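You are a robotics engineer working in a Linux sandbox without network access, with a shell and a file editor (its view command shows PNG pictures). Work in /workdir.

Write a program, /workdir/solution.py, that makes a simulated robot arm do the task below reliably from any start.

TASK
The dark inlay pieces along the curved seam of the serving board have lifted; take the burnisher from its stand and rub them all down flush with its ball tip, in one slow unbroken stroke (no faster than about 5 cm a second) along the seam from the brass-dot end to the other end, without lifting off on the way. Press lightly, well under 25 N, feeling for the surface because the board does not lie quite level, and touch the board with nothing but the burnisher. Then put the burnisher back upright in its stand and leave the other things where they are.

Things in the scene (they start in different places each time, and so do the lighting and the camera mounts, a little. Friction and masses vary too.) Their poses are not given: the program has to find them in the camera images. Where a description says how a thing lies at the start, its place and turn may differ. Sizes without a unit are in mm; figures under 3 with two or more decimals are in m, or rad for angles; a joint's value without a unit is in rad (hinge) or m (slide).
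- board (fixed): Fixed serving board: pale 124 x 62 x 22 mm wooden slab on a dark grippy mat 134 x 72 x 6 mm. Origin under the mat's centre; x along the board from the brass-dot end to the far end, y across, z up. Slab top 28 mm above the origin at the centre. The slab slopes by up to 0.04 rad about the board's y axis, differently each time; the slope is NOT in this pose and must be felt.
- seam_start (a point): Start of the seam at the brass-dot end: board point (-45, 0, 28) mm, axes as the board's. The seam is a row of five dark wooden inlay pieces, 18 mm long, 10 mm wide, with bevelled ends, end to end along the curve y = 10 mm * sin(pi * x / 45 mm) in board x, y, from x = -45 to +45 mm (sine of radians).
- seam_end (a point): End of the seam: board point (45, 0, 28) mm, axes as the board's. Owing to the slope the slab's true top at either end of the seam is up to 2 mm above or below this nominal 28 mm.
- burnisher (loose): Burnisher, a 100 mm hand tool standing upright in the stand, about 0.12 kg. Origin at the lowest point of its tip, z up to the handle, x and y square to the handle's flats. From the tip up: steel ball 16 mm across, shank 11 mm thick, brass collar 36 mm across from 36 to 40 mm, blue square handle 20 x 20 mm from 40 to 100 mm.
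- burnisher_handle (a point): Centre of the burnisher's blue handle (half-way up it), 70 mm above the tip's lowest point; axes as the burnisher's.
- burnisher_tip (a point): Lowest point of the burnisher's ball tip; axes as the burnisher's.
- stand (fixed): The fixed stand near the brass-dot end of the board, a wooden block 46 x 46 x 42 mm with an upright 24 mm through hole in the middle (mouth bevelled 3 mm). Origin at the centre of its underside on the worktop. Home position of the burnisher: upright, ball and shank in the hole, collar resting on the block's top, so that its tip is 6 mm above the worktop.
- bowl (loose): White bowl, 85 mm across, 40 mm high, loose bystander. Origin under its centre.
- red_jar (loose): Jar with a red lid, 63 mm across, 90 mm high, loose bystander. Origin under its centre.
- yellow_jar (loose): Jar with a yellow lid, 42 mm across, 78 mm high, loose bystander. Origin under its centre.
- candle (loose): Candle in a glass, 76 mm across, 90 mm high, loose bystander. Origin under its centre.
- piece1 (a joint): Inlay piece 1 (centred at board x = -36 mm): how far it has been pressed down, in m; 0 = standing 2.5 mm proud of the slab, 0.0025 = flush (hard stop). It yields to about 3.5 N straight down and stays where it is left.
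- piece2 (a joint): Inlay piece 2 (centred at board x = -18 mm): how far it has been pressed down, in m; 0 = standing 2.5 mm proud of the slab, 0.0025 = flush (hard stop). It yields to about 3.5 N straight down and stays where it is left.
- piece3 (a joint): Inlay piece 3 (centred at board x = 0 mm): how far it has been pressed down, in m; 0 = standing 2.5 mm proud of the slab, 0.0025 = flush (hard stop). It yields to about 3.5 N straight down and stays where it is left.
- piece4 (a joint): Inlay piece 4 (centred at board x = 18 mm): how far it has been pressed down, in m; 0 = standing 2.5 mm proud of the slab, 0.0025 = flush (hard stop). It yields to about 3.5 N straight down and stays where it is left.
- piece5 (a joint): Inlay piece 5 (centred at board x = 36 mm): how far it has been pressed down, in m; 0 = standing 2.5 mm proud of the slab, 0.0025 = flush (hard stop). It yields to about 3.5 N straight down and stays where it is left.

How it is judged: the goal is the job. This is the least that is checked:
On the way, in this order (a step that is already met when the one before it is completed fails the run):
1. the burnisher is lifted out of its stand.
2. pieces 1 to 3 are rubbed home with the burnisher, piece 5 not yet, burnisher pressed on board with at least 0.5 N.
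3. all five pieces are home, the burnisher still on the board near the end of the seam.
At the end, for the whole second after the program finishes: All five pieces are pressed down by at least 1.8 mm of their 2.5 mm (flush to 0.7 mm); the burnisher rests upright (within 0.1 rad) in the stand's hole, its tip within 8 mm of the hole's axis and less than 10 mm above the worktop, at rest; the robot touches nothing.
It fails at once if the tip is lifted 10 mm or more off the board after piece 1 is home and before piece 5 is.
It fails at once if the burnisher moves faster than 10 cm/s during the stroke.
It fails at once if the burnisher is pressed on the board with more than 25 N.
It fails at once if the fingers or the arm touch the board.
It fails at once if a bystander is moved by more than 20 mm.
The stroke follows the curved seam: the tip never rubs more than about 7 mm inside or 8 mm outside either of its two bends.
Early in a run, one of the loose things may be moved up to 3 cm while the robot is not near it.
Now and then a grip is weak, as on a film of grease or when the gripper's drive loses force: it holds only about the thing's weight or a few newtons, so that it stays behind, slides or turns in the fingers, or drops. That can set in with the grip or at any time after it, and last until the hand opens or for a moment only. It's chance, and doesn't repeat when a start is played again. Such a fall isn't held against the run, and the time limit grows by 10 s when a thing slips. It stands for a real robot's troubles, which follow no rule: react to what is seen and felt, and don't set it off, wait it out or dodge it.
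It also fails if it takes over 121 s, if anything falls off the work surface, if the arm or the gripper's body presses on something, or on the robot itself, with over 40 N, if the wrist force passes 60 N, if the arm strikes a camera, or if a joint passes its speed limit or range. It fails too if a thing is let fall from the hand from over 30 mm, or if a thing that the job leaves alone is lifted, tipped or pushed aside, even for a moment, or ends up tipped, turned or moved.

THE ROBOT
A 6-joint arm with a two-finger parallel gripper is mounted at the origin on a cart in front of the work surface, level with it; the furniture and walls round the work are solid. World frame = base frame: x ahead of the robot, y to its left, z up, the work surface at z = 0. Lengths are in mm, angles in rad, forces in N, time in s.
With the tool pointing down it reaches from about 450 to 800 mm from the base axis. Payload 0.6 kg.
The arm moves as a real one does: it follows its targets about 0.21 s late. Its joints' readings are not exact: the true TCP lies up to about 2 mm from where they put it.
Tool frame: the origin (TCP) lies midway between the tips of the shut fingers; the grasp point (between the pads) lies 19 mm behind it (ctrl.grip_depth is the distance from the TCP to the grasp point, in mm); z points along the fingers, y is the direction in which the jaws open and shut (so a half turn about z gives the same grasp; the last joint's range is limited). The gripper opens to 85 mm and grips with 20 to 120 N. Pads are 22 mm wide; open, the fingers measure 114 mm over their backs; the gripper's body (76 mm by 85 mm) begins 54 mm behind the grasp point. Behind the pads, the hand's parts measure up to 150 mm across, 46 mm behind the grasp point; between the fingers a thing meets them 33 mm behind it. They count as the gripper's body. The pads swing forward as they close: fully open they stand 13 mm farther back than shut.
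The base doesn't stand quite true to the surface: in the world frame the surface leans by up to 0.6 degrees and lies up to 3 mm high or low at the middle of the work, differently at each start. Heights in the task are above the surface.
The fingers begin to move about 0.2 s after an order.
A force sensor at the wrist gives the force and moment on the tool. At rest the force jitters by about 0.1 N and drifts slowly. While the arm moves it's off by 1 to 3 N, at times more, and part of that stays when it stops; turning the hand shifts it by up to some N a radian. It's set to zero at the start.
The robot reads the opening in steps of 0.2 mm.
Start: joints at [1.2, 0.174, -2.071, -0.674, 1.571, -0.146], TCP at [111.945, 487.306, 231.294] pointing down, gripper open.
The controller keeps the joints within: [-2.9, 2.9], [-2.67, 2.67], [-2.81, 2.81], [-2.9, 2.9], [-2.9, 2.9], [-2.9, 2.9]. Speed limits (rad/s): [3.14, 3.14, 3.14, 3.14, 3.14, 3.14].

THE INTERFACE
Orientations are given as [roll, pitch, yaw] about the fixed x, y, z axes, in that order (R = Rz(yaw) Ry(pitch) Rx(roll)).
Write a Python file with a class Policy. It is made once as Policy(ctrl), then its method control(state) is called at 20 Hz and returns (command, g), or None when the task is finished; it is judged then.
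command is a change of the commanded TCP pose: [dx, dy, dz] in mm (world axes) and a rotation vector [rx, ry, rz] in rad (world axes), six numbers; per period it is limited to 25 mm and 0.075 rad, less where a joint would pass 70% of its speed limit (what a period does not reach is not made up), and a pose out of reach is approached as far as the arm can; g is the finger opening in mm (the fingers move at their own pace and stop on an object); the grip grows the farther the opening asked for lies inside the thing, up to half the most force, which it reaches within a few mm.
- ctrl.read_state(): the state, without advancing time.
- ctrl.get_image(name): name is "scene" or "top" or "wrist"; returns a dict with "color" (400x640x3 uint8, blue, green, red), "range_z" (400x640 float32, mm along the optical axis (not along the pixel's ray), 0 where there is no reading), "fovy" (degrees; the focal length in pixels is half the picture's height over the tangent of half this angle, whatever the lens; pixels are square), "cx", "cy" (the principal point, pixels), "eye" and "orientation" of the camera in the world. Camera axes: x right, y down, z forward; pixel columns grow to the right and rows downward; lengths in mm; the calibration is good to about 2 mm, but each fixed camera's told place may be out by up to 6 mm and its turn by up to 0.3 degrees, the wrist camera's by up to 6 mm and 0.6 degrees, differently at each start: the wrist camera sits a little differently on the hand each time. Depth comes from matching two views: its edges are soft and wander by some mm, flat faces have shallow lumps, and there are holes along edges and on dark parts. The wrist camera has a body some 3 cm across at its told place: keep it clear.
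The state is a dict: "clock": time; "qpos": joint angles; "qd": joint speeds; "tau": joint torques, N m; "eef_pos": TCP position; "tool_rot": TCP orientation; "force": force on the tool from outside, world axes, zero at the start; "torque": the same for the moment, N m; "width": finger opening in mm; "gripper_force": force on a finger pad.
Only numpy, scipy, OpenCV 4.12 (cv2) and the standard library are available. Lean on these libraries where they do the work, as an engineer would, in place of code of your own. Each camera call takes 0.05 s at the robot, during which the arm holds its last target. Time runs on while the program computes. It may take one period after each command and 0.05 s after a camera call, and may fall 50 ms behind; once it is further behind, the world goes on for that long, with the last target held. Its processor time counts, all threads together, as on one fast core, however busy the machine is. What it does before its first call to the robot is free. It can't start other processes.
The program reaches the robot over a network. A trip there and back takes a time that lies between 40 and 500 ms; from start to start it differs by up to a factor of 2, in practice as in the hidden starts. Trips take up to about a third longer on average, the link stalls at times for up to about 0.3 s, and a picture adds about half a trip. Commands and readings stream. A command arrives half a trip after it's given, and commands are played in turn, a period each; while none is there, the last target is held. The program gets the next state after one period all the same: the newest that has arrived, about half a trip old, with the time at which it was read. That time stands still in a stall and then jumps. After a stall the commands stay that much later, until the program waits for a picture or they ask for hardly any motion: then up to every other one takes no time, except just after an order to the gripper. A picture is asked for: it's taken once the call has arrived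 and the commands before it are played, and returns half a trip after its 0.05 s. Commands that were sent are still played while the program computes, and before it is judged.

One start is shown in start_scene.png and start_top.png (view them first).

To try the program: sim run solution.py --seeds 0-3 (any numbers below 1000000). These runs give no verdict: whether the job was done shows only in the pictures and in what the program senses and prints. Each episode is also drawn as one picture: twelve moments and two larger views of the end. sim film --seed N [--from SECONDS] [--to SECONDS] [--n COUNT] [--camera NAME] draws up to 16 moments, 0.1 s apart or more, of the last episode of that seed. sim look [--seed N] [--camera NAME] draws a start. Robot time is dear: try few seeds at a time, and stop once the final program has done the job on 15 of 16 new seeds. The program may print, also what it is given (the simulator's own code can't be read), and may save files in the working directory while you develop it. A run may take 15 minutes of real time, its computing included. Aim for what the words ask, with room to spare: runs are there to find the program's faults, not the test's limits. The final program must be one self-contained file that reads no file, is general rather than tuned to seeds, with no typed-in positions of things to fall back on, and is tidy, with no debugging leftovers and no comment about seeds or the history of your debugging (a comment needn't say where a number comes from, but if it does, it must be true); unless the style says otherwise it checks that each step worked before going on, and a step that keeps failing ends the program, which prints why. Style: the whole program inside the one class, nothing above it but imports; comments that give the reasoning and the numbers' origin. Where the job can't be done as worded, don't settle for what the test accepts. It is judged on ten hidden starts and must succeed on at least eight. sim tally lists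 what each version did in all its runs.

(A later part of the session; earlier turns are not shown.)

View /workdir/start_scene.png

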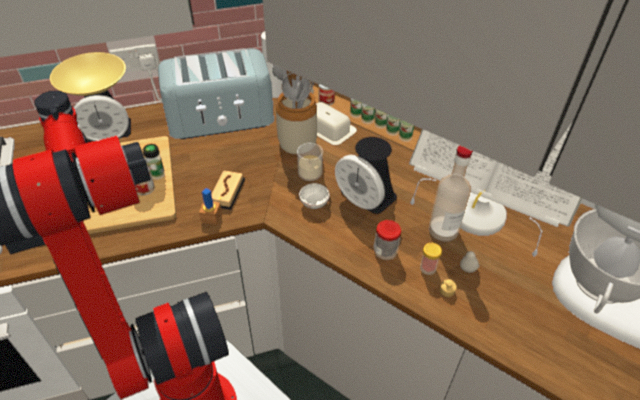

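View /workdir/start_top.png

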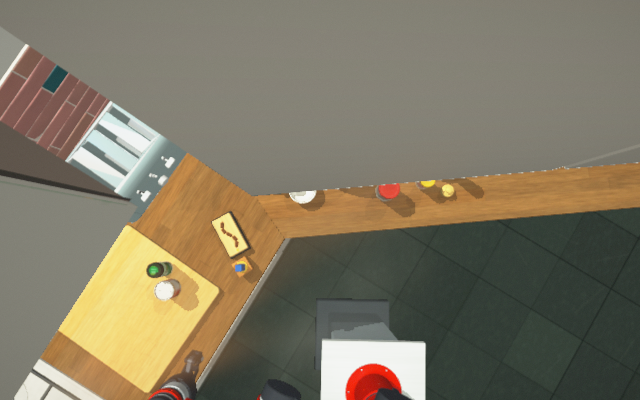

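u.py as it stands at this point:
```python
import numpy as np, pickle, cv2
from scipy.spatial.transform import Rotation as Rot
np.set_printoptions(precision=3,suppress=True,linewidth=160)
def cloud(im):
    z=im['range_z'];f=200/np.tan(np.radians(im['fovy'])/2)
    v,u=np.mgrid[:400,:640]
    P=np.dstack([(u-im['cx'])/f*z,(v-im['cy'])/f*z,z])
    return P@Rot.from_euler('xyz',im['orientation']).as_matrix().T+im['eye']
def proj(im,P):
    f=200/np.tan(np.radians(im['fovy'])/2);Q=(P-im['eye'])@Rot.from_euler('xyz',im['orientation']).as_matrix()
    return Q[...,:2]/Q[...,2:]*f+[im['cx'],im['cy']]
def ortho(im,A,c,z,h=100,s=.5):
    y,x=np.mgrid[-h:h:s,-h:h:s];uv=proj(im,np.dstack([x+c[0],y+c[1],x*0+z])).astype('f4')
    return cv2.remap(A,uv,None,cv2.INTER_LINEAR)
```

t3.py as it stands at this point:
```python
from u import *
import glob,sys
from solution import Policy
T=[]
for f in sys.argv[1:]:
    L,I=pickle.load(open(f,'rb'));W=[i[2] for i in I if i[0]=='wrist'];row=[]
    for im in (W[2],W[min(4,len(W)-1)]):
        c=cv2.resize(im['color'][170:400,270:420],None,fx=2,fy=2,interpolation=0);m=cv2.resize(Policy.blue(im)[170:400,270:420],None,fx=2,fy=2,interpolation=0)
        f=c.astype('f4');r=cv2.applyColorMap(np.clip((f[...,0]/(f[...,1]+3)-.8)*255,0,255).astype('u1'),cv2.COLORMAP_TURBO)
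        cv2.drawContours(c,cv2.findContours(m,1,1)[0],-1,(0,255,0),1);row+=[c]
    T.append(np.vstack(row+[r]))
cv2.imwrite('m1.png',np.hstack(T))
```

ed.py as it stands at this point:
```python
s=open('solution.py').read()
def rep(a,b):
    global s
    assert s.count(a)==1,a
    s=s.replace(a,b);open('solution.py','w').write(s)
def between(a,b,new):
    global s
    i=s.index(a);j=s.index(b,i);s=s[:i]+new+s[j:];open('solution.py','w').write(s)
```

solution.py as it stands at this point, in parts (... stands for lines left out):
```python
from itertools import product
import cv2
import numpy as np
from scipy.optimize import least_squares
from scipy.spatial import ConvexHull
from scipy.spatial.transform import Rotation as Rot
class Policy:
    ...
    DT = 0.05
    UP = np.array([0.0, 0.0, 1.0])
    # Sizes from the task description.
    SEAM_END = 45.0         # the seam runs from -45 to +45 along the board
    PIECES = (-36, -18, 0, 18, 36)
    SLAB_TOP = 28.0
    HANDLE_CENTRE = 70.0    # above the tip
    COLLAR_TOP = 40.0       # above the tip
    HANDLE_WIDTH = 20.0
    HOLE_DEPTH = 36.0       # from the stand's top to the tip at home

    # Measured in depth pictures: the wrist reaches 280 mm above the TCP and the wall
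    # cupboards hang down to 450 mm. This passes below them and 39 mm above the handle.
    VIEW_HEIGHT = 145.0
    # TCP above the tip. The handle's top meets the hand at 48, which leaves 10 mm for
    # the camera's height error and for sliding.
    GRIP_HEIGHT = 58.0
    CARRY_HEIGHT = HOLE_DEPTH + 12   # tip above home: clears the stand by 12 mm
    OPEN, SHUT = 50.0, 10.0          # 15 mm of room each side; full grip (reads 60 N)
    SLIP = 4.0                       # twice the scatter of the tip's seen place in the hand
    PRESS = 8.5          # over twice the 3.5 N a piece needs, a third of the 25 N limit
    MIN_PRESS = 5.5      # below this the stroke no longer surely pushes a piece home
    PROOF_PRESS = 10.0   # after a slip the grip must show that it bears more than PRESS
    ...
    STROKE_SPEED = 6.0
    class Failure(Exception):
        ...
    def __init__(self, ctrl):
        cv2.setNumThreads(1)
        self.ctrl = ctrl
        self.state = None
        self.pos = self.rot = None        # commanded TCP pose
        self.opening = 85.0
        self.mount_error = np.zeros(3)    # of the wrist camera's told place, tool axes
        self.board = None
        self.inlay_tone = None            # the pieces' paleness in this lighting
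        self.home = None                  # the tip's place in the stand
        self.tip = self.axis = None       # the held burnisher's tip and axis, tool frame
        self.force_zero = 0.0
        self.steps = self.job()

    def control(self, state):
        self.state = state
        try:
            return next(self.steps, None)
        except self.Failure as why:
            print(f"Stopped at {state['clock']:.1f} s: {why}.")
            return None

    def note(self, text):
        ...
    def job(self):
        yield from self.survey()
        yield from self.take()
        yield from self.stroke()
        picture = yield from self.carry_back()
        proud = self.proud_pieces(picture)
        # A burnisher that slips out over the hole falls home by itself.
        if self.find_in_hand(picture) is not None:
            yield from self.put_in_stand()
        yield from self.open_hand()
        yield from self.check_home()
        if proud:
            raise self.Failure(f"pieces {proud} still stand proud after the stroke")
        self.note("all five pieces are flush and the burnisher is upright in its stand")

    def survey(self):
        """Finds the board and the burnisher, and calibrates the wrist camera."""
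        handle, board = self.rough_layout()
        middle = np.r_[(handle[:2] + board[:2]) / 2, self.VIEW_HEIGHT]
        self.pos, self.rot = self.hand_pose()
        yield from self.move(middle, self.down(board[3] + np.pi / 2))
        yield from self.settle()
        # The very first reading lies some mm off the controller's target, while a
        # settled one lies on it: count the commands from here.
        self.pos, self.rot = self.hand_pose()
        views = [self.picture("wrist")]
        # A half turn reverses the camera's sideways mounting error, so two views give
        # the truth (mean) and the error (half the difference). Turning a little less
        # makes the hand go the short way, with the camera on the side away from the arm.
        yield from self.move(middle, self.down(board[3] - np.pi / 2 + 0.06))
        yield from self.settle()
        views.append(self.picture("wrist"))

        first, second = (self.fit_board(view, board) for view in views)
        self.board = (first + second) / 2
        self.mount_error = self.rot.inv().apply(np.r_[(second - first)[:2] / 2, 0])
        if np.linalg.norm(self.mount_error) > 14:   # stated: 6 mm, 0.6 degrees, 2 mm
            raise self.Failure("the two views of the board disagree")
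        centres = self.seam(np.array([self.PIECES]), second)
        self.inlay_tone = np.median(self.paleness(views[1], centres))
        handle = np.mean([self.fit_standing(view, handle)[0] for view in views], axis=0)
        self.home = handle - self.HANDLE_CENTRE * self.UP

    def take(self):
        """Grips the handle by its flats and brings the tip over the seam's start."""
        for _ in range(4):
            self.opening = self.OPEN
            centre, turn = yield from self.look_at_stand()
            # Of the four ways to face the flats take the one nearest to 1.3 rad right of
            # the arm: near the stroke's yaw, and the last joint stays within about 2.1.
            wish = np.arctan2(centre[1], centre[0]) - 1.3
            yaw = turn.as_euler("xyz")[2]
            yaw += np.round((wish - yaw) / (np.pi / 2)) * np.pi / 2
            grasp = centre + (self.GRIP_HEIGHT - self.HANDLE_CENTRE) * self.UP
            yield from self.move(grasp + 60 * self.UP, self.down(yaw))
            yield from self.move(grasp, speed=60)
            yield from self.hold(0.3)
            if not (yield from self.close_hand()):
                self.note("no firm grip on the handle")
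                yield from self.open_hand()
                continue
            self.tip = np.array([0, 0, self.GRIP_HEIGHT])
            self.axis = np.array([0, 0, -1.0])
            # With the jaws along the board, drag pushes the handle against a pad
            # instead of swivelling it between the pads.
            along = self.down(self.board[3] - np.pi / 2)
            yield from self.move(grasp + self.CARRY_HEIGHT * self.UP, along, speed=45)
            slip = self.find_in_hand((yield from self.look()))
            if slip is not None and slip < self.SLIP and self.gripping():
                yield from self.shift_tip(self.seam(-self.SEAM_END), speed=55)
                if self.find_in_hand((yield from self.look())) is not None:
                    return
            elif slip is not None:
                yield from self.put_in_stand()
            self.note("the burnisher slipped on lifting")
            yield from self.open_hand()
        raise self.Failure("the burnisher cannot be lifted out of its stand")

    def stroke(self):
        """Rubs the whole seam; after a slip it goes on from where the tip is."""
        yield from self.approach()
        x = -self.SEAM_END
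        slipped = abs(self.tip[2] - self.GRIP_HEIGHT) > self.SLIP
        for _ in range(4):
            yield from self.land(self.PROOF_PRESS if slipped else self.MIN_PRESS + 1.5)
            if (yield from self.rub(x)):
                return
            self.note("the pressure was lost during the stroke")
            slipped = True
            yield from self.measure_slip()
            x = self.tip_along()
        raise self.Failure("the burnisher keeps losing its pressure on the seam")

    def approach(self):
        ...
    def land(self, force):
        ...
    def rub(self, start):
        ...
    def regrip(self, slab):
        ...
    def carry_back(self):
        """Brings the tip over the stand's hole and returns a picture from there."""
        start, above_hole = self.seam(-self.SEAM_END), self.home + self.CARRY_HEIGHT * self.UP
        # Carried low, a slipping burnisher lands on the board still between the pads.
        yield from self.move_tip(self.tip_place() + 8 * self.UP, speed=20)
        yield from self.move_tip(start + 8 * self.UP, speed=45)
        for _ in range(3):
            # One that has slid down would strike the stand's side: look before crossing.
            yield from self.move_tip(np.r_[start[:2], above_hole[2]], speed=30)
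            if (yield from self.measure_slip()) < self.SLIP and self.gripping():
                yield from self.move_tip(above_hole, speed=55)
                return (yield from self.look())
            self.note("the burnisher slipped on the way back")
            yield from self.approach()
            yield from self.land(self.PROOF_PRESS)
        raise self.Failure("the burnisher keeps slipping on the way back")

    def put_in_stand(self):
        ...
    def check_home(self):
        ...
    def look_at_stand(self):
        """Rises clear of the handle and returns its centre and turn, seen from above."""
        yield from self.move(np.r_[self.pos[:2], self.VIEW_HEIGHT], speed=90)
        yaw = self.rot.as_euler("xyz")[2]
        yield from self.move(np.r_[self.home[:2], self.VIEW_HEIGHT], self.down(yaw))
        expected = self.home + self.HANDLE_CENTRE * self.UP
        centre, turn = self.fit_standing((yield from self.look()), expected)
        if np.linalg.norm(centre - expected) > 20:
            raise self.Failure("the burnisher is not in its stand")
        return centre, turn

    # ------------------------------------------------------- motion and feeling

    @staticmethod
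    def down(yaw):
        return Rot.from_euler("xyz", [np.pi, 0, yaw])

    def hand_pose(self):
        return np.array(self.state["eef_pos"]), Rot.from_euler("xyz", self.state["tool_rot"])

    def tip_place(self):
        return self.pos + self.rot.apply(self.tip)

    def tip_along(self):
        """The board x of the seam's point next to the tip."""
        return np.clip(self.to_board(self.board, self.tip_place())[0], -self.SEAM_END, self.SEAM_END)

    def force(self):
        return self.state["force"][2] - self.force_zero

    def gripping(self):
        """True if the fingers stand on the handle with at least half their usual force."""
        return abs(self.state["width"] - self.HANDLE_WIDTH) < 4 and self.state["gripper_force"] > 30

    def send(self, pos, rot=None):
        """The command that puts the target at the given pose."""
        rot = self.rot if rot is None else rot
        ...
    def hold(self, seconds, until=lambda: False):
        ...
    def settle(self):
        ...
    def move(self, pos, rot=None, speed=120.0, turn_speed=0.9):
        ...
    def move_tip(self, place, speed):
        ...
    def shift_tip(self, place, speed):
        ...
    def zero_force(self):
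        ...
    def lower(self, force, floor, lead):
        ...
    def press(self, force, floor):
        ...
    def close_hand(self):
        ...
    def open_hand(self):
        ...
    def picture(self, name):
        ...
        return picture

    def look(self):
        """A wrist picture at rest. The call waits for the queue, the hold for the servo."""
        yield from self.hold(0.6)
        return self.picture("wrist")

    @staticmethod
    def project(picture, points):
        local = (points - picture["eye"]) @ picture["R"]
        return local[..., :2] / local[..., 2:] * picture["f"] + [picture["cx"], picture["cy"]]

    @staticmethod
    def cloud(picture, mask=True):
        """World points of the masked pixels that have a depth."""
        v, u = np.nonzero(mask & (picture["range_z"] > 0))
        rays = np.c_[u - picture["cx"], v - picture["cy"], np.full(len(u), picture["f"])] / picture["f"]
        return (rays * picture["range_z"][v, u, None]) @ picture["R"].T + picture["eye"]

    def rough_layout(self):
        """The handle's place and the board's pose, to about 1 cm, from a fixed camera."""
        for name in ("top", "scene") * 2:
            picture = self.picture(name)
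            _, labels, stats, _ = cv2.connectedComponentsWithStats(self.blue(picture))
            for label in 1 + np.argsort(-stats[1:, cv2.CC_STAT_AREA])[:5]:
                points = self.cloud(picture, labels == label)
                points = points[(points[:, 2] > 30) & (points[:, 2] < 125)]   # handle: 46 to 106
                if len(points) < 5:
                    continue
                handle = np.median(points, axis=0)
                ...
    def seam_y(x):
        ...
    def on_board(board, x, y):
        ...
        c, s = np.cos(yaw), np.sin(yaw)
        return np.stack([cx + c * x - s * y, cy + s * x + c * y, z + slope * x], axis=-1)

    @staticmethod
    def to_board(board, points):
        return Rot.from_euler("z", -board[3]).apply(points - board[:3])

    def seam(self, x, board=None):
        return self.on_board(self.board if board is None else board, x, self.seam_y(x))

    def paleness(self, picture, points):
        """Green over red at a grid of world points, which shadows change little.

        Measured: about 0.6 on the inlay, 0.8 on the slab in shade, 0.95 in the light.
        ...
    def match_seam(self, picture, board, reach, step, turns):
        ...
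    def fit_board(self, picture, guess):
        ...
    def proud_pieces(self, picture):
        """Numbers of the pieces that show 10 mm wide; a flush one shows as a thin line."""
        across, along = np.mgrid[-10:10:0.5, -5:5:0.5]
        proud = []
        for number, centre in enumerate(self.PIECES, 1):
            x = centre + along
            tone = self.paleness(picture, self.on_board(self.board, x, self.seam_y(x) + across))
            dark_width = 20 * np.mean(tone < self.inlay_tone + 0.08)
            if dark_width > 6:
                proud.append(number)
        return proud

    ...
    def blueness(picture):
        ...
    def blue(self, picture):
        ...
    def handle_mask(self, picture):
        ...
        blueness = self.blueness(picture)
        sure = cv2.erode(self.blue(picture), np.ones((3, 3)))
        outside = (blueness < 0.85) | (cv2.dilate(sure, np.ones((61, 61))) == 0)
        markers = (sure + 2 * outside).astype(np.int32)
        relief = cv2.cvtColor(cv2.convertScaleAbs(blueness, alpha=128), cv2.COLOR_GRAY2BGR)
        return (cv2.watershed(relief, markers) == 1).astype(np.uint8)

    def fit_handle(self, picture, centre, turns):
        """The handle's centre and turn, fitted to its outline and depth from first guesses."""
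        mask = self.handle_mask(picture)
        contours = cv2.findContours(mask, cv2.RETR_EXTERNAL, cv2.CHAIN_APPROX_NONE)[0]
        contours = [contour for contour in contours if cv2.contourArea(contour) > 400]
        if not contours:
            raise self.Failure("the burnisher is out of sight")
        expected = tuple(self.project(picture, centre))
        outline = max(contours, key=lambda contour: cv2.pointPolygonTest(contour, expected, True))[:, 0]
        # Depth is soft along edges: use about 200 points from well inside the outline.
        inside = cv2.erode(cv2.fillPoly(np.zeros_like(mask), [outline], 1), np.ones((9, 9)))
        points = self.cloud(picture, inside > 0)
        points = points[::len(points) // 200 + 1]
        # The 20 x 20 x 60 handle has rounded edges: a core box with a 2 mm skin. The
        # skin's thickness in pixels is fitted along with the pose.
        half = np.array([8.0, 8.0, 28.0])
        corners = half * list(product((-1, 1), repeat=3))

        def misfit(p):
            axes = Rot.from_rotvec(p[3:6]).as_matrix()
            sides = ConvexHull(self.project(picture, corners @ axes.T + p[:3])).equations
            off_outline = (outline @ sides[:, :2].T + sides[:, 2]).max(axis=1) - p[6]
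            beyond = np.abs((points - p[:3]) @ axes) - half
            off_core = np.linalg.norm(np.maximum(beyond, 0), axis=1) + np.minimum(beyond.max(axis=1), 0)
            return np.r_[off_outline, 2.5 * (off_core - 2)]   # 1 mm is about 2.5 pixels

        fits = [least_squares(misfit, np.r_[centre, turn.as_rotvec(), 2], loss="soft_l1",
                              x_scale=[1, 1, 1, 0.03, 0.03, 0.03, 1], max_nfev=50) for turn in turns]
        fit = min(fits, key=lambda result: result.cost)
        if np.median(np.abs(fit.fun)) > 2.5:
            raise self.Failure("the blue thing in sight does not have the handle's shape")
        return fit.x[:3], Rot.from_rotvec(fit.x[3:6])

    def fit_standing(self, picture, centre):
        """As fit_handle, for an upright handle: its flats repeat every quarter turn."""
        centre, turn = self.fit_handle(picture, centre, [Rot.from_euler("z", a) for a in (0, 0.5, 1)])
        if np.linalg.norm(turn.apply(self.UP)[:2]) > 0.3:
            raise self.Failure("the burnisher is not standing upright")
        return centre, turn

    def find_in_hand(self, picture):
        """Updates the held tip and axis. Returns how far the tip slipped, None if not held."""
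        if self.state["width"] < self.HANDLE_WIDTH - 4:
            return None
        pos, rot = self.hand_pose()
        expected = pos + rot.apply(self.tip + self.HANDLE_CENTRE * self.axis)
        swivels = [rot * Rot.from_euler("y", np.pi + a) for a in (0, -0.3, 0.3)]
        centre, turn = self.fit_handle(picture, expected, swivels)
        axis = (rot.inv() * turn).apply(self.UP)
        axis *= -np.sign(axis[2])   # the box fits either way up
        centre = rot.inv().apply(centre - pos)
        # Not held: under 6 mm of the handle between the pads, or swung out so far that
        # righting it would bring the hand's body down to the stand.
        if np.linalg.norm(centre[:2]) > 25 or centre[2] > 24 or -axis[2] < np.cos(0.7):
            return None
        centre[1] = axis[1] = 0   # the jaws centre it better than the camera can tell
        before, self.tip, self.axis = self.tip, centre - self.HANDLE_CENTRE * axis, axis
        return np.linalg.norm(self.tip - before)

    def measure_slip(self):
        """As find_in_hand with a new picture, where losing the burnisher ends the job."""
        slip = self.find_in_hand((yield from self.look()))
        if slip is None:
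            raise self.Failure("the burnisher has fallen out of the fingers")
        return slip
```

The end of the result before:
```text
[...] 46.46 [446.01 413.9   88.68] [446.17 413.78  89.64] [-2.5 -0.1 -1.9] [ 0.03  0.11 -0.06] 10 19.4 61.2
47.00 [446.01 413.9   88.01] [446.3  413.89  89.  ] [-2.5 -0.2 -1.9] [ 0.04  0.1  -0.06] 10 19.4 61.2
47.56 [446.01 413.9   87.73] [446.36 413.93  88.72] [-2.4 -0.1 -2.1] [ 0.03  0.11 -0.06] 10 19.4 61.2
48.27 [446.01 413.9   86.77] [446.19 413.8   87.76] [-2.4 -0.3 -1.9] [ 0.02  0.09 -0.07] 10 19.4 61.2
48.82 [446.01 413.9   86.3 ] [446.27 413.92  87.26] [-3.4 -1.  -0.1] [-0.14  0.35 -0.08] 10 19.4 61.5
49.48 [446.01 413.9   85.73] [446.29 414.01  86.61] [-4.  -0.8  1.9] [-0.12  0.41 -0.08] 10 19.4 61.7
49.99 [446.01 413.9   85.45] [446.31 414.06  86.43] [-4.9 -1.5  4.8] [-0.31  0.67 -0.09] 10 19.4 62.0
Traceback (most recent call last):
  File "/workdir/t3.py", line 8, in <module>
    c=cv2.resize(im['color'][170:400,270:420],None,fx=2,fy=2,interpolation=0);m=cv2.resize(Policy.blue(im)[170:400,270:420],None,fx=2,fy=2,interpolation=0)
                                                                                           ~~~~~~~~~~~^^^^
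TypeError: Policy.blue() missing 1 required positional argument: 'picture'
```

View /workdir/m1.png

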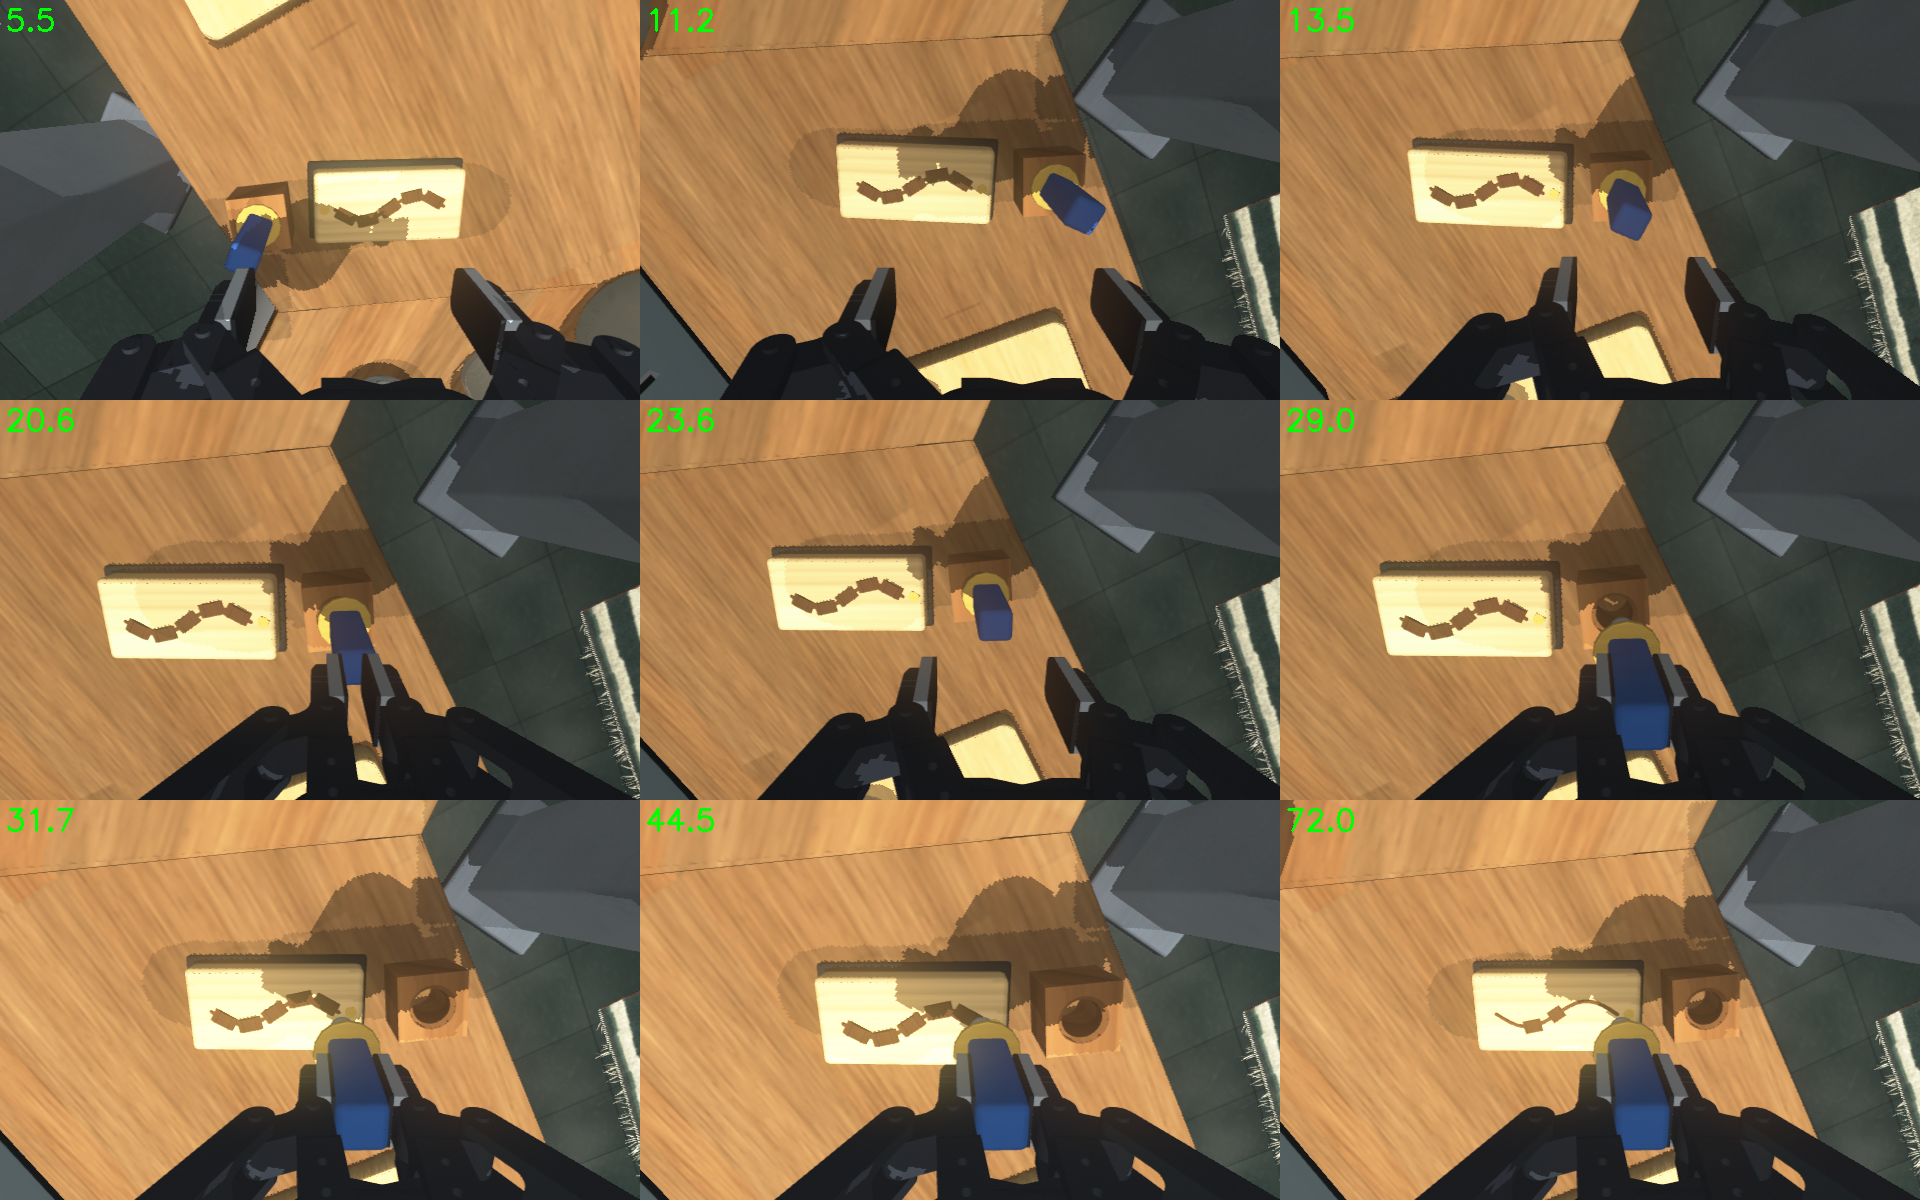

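```bash
cd /workdir; cat > t3.py <<'E'
from u import *
import glob,sys
from solution import Policy
p=Policy(None);T=[]
for f,i,u in [('2257',0,250),('2257',1,430),('2257',7,345),('2257',8,345),('413',4,345),('413',5,345)]:
    L,I=pickle.load(open(f'd/r{f}.pkl','rb'));im=I[i+1][2]
    z=lambda A:cv2.resize(A[160:370,u-70:u+70],None,fx=2,fy=2,interpolation=0)
    c=z(im['color']);m=z(p.handle_mask(im));f=c.astype('f4')
    cm=lambda A:cv2.applyColorMap(np.clip(A*255,0,255).astype('u1'),cv2.COLORMAP_TURBO)
    r=cm(f[...,0]/(f[...,1]+3)-.6);r2=cm((f[...,0]-f[...,1]+40)/80);d=z(im['range_z']);d=cm((d-np.median(d[m>0]))/100+.5)
    cv2.drawContours(c,cv2.findContours(m,1,1)[0],-1,(0,255,0),1)
    T.append(np.vstack([c,r,r2,d]))
cv2.imwrite('m1.png',np.hstack(T))
E
python3 t3.py
```

View /workdir/m1.png

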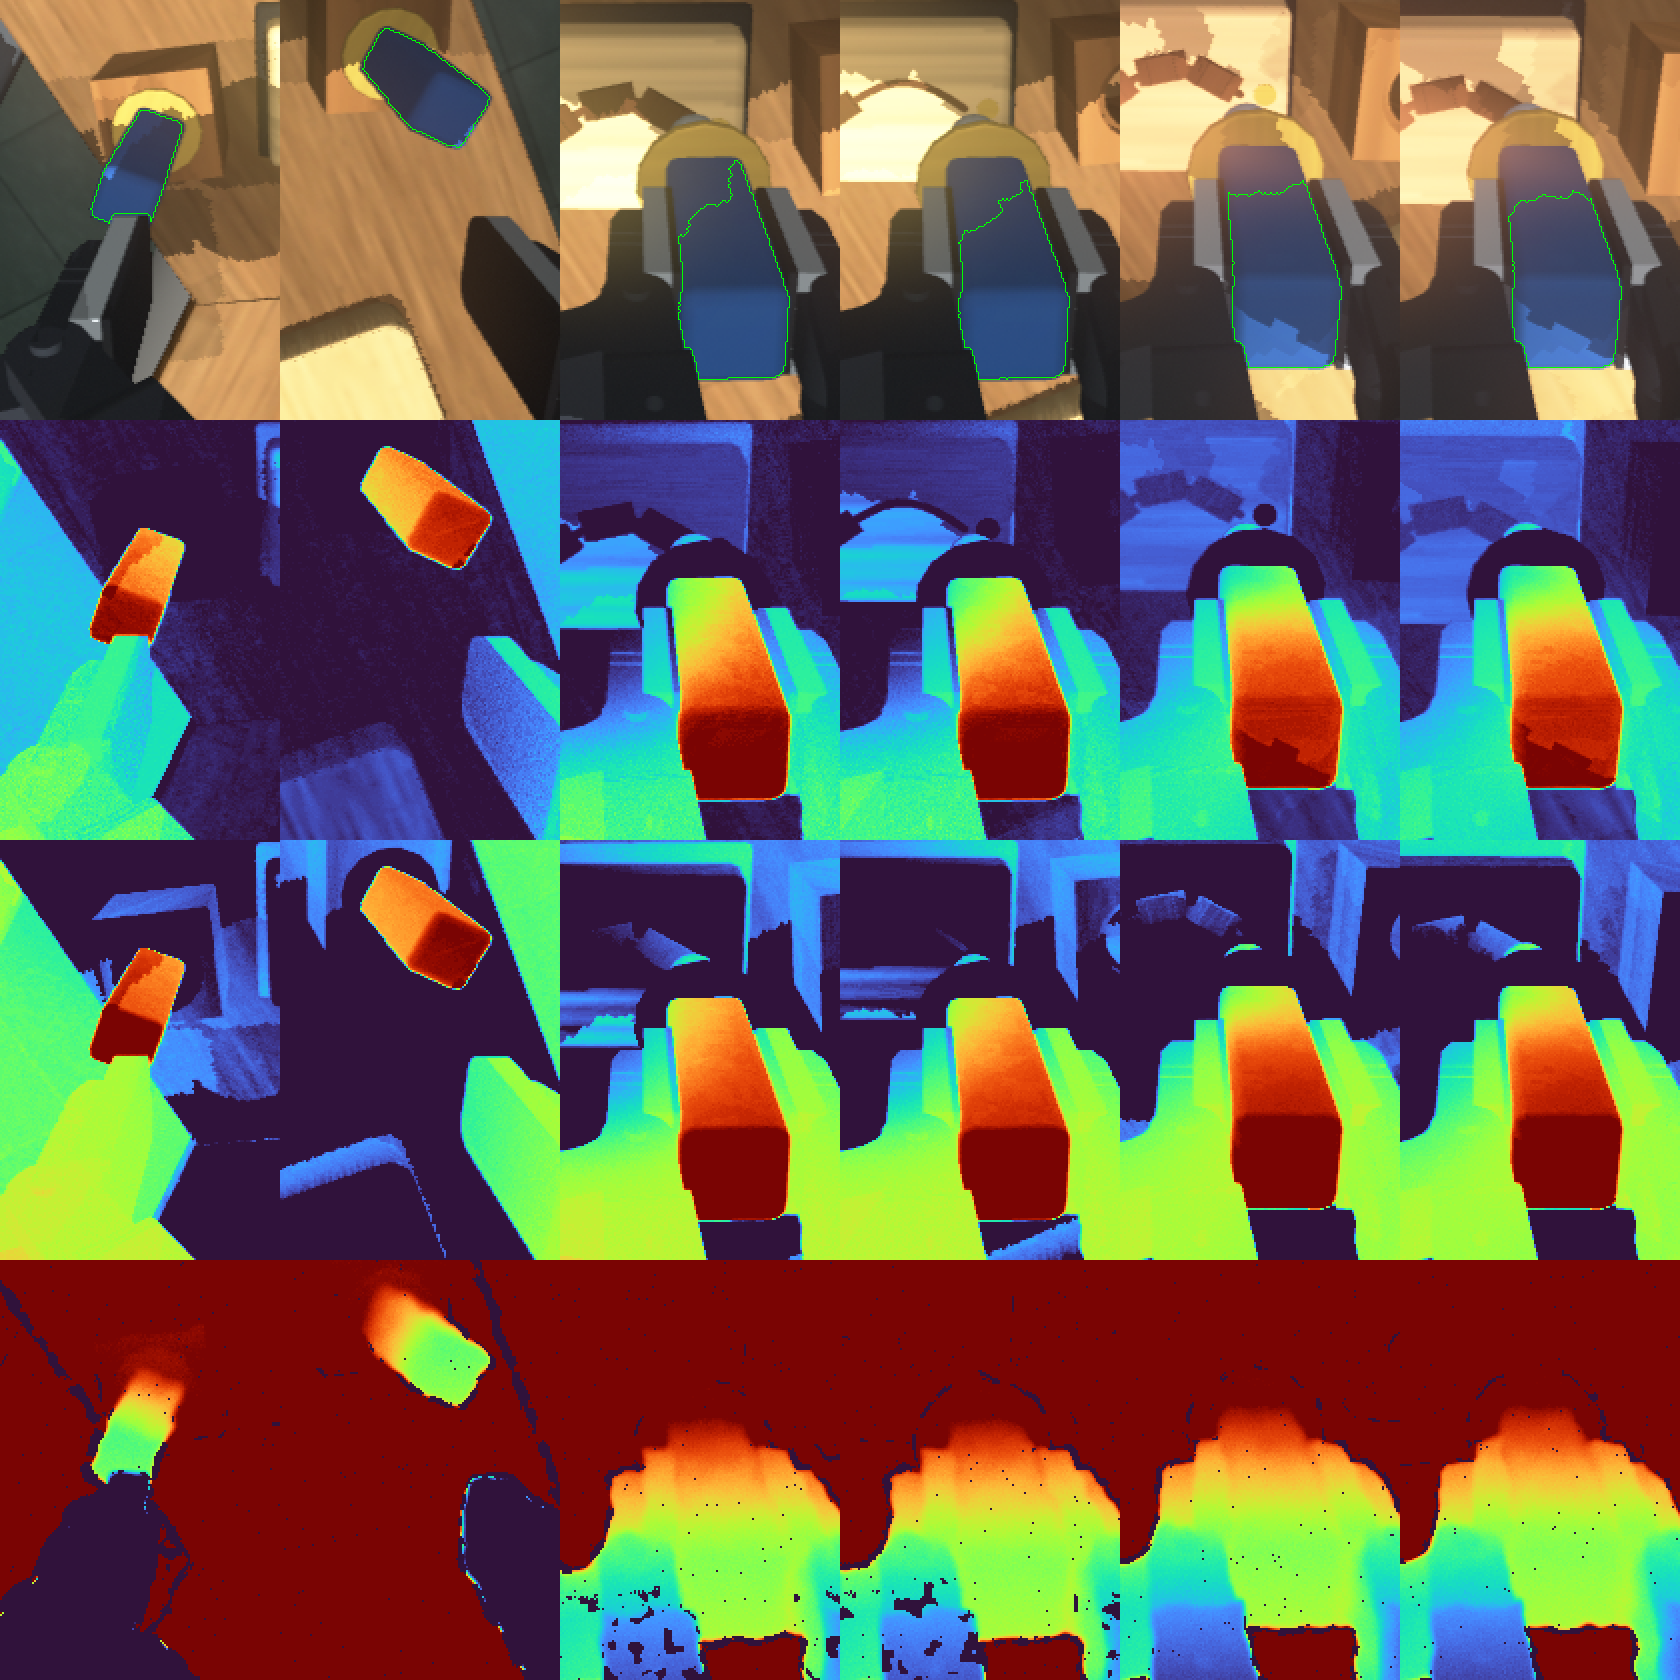

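```bash
cd /workdir; python3 - <<'E'
from ed import *
between("    @staticmethod\n    def blueness","    def fit_handle",'''    @staticmethod
    def blue(picture):
        """Pixels that are surely the handle's blue: grey things have blue about equal to green."""
        b, g, r = cv2.split(picture["color"].astype(np.float32))
        return ((b > 1.15 * g + 8) & (b > r)).astype(np.uint8)

    def handle_mask(self, picture):
        """Glare from the pale slab washes out parts of the handle, but leaves its edges in
        blue minus green. So the sure blue is grown out to those edges."""
        b, g, _ = cv2.split(picture["color"].astype(np.int16))
        sure = cv2.erode(self.blue(picture), np.ones((5, 5)))
        # Not handle: wood and brass, and what lies over half the handle's length away.
        outside = (b - g < -25) | (cv2.dilate(sure, np.ones((141, 141))) == 0)
        markers = (sure + 2 * outside).astype(np.int32)
        relief = cv2.cvtColor(np.clip(b - g + 128, 0, 255).astype(np.uint8), cv2.COLOR_GRAY2BGR)
        return (cv2.watershed(relief, markers) == 1).astype(np.uint8)

''')
between("        fits = [least_squares(misfit","        if np.median(np.abs(fit.fun))",'''        def solve(start, loss):
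            return least_squares(misfit, start, loss=loss, max_nfev=50,
                                 x_scale=[1, 1, 1, 0.03, 0.03, 0.03, 1])

        # The first loss pulls in from afar; the second ignores what a finger hides.
        rough = [solve(np.r_[centre, turn.as_rotvec(), 2], "soft_l1") for turn in turns]
        fit = min((solve(result.x, "cauchy") for result in rough), key=lambda result: result.cost)
''')
rep("        self.inlay_tone = None            # the pieces' paleness in this lighting\n","")
between("        centres = self.seam(np.array","    def take(self)",'''        self.home = np.r_[handle[:2], self.board[2] - self.SLAB_TOP + self.TIP_AT_HOME]

''')
rep("    HOLE_DEPTH = 36.0","    TIP_AT_HOME = 6.0       # above the worktop\n    HOLE_DEPTH = 36.0")
rep("""        for _ in range(4):
            self.opening = self.OPEN
            centre, turn = yield from self.look_at_stand()
""","""        for attempt in range(4):
            self.opening = self.OPEN
            centre, turn = yield from self.look_at_stand()
            if attempt == 0:   # as yet untouched, it marks the hole
                self.home = centre - self.HANDLE_CENTRE * self.UP
""")
between("        yaw = self.rot.as_euler(\"xyz\")[2]\n        yield from self.move(np.r_[self.home","    # ------------------------------------------------------- motion",'''        expected = self.home + self.HANDLE_CENTRE * self.UP
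        for yaw in self.board[3] - np.pi / 2 + np.array([0, 0.7, 1.4]):   # other sides if in doubt
            yield from self.move(np.r_[self.home[:2], self.VIEW_HEIGHT], self.down(yaw))
            # The flats repeat every quarter turn, which three first guesses cover.
            guesses = [Rot.from_euler("z", angle) for angle in (0, 0.5, 1)]
            pose = self.fit_handle((yield from self.look()), expected, guesses)
            if pose is not None:
                offset, lean = pose[0] - expected, np.linalg.norm(pose[1].apply(self.UP)[:2])
                if np.linalg.norm(offset[:2]) < 25 and abs(offset[2]) < 6 and lean < 0.25:
                    return pose
        raise self.Failure("the burnisher is not standing in its stand")

''')
between("    def fit_standing","    def find_in_hand","")
rep('''            raise self.Failure("the burnisher is out of sight")''',"            return None")
rep('''            raise self.Failure("the blue thing in sight does not have the handle's shape")''',"            return None")
rep('''"""The handle's centre and turn, fitted to its outline and depth from first guesses."""''','''"""The handle's centre and turn, fitted to its outline and depth from first guesses.

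        None if nothing blue of that shape is in sight.
        """''')
rep("""        centre, turn = self.fit_handle(picture, expected, swivels)
""","""        pose = self.fit_handle(picture, expected, swivels)
        if pose is None:
            return None
        centre, turn = pose
""")
between("        before, self.tip, self.axis =","    def measure_slip",'''        tip = centre - self.HANDLE_CENTRE * axis
        if abs(tip[0] - self.tip[0]) < 2.5:   # within the fit's scatter: it has not swivelled
            tip[0], axis = self.tip[0], self.axis
        slip = np.linalg.norm(tip - self.tip)
        self.tip, self.axis = tip, axis
        return slip

''')
between("        slip = self.find_in_hand((yield from self.look()))\n        if slip is None:","        return slip\n","""        for _ in range(2):
            slip = self.find_in_hand((yield from self.look()))
            if slip is not None:
                return slip
        raise self.Failure("the burnisher has fallen out of the fingers")
@@""")
rep("@@        return slip\n","")
rep("""    def seam(self, x, board=None):
        return self.on_board(self.board if board is None else board, x, self.seam_y(x))""","""    def seam(self, x):
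        return self.on_board(self.board, x, self.seam_y(x))""")
rep("            dark_width = 20 * np.mean(tone < self.inlay_tone + 0.08)","            dark_width = 20 * np.mean(tone < np.percentile(tone, 3) + 0.07)")
between("            yield from self.move_tip(np.r_[start[:2], above_hole[2]], speed=30)","                return (yield from self.look())",'''            yield from self.move_tip(np.r_[start[:2], above_hole[2]], speed=30)
            sliding = (yield from self.measure_slip()) > self.SLIP
            if sliding and self.tip_place()[2] > start[2] + 4:   # still carried: has it stopped?
                sliding = (yield from self.measure_slip()) > 1
            if not sliding and self.gripping():
                yield from self.move_tip(np.r_[start[:2], above_hole[2]], speed=30)
                yield from self.move_tip(above_hole, speed=55)
''')
rep("""        if self.find_in_hand(picture) is not None:
            yield from self.put""","""        if self.find_in_hand(picture) is not None or self.gripping():
            yield from self.put""")
E
cat > t5.py <<'E'
from u import *
import glob,solution,time
class C:
    def get_image(s,n): return s.im
    def read_state(s): return s.st
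for f in sorted(glob.glob('d/r*.pkl')):
    L,I=pickle.load(open(f,'rb'))
    c=C();p=solution.Policy(c)
    def pic(i):
        n,c.st,c.im,pos,rv,p.mount_error=I[i];p.rot=None if rv is None else Rot.from_rotvec(rv);return p.picture(n)
    pic(0);h,b=p.rough_layout();v=[pic(1),pic(2)];a,b=(p.fit_board(k,b) for k in v);p.board=(a+b)/2
    print(f,[p.proud_pieces(pic(i)) for i in (3,-2,-1)]);o='';t=time.time()
    for i in range(3,len(I)):
        P=pic(i)
        if c.st['width']>40:
            e=np.r_[h[:2],p.board[2]+48];r=p.fit_handle(P,e,[Rot.from_euler('z',a) for a in (0,.5,1)])
            o+=' S'+(str((r[0]-e).round(1))+'%.2f'%np.linalg.norm(r[1].apply(p.UP)[:2]) if r else 'None')
        else:
            p.tip=np.array([6,0,58.]);p.axis=np.array([0,0,-1.]);r=p.find_in_hand(P);o+=' H(%.1f %.1f)'%(p.tip[0],p.tip[2]) if r is not None else ' None'
    print('  ',o,'%.2f'%((time.time()-t)/(len(I)-3)))
E
python3 t5.py; python3 t3.py; python3 -m pyflakes solution.py
```

View /workdir/m1.png

```text
d/r1195.pkl [[1, 2, 3, 4, 5], [], []]
    S[-0.3 -0.2 -0. ]0.02 None S[-0.4 -0.3  0.1]0.01 H(-0.5 58.2) H(-0.9 58.2) H(-0.7 58.2) H(-0.6 58.3) H(-0.5 58.3) S[ 0.6 -1.  -0.1]0.02 0.07
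d/r2257.pkl [[1, 2, 3, 4, 5], [1, 2, 3, 4, 5], [1, 3, 4]]
    S[  2.2 -13.6  -0.9]0.02 None S[ -1.8 -13.5  -0.9]0.02 H(-0.0 58.3) H(-0.3 58.2) H(-0.4 58.1) H(-0.0 58.3) 0.06
d/r2661.pkl [[1, 2, 3, 4, 5], [], []]
    S[ 4.9 -1.2  0.2]0.00 H(0.1 58.7) H(0.2 58.2) H(0.4 58.5) H(0.0 58.2) S[ 5.9 -0.7  0. ]0.01 0.07
d/r2721.pkl [[1, 2, 3, 4, 5], [], []]
    S[ 2.1  2.5 -0.6]0.01 H(-1.0 58.9) H(-1.6 58.6) H(-1.4 58.4) H(-6.0 57.2) H(-1.8 52.6) H(-1.7 52.8) H(-1.5 52.6) S[ 3.1  2.7 -0.5]0.02 0.07
d/r3809.pkl [[1, 2, 3, 4, 5], [], []]
    S[ 1.7 -3.8  0.4]0.01 S[ 1.2 -3.7  0.4]0.02 H(-1.4 55.6) H(-1.4 55.8) H(-1.6 55.7) H(-1.3 55.8) S[ 1.2 -3.5  0.1]0.01 0.06
d/r413.pkl [[1, 2, 3, 4, 5], [1, 2, 3, 4, 5], [1, 2, 3, 4, 5]]
    S[ 2.4  9.1 -1. ]0.03 H(1.1 58.2) H(0.8 58.0) H(0.3 57.8) H(0.9 58.0) 0.09
d/r6027.pkl [[1, 2, 3, 4, 5], [1, 2, 3, 4, 5], [1, 2, 3, 4, 5]]
    S[-6.4 -2.4  0.7]0.02 H(-1.6 38.1) H(-0.2 40.1) H(-0.4 39.3) 0.08
d/r6157.pkl [[1, 2, 3, 4, 5], [], []]
    S[-3.6  0.2 -0.7]0.01 H(-0.8 58.1) H(-0.4 57.8) H(-0.2 61.0) H(-0.2 60.9) H(-0.0 60.9) S[-2.4  0.3 -0.7]0.01 0.07
d/r6812.pkl [[1, 2, 3, 4, 5], [], []]
    S[1.1 3.5 0.9]0.01 H(0.3 57.9) H(0.0 57.6) H(0.6 57.6) H(0.3 57.6) S[2.5 4.2 0.8]0.01 0.06
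d/r7225.pkl [[1, 2, 3, 4, 5], [1, 3, 4, 5], [1, 3, 5]]
    S[-1.4  2.8 -1.8]0.01 H(0.1 58.7) H(-0.3 58.6) H(-0.2 58.4) H(1.3 57.3) H(9.7 54.0) 0.06
d/r9239.pkl [[1, 2, 3, 4, 5], [], []]
    S[-1.8  1.9 -0.9]0.01 H(0.5 58.2) H(0.5 58.1) H(0.4 58.2) H(0.2 58.3) S[-0.9  2.6 -1. ]0.01 0.07
d/r9952.pkl [[1, 2, 3, 4, 5], [], []]
    S[ 0.7  6.1 -1.6]0.03 H(0.7 58.2) H(0.4 58.1) H(-0.1 58.2) H(1.0 58.1) S[ 1.2  7.1 -1.7]0.03 0.07
```

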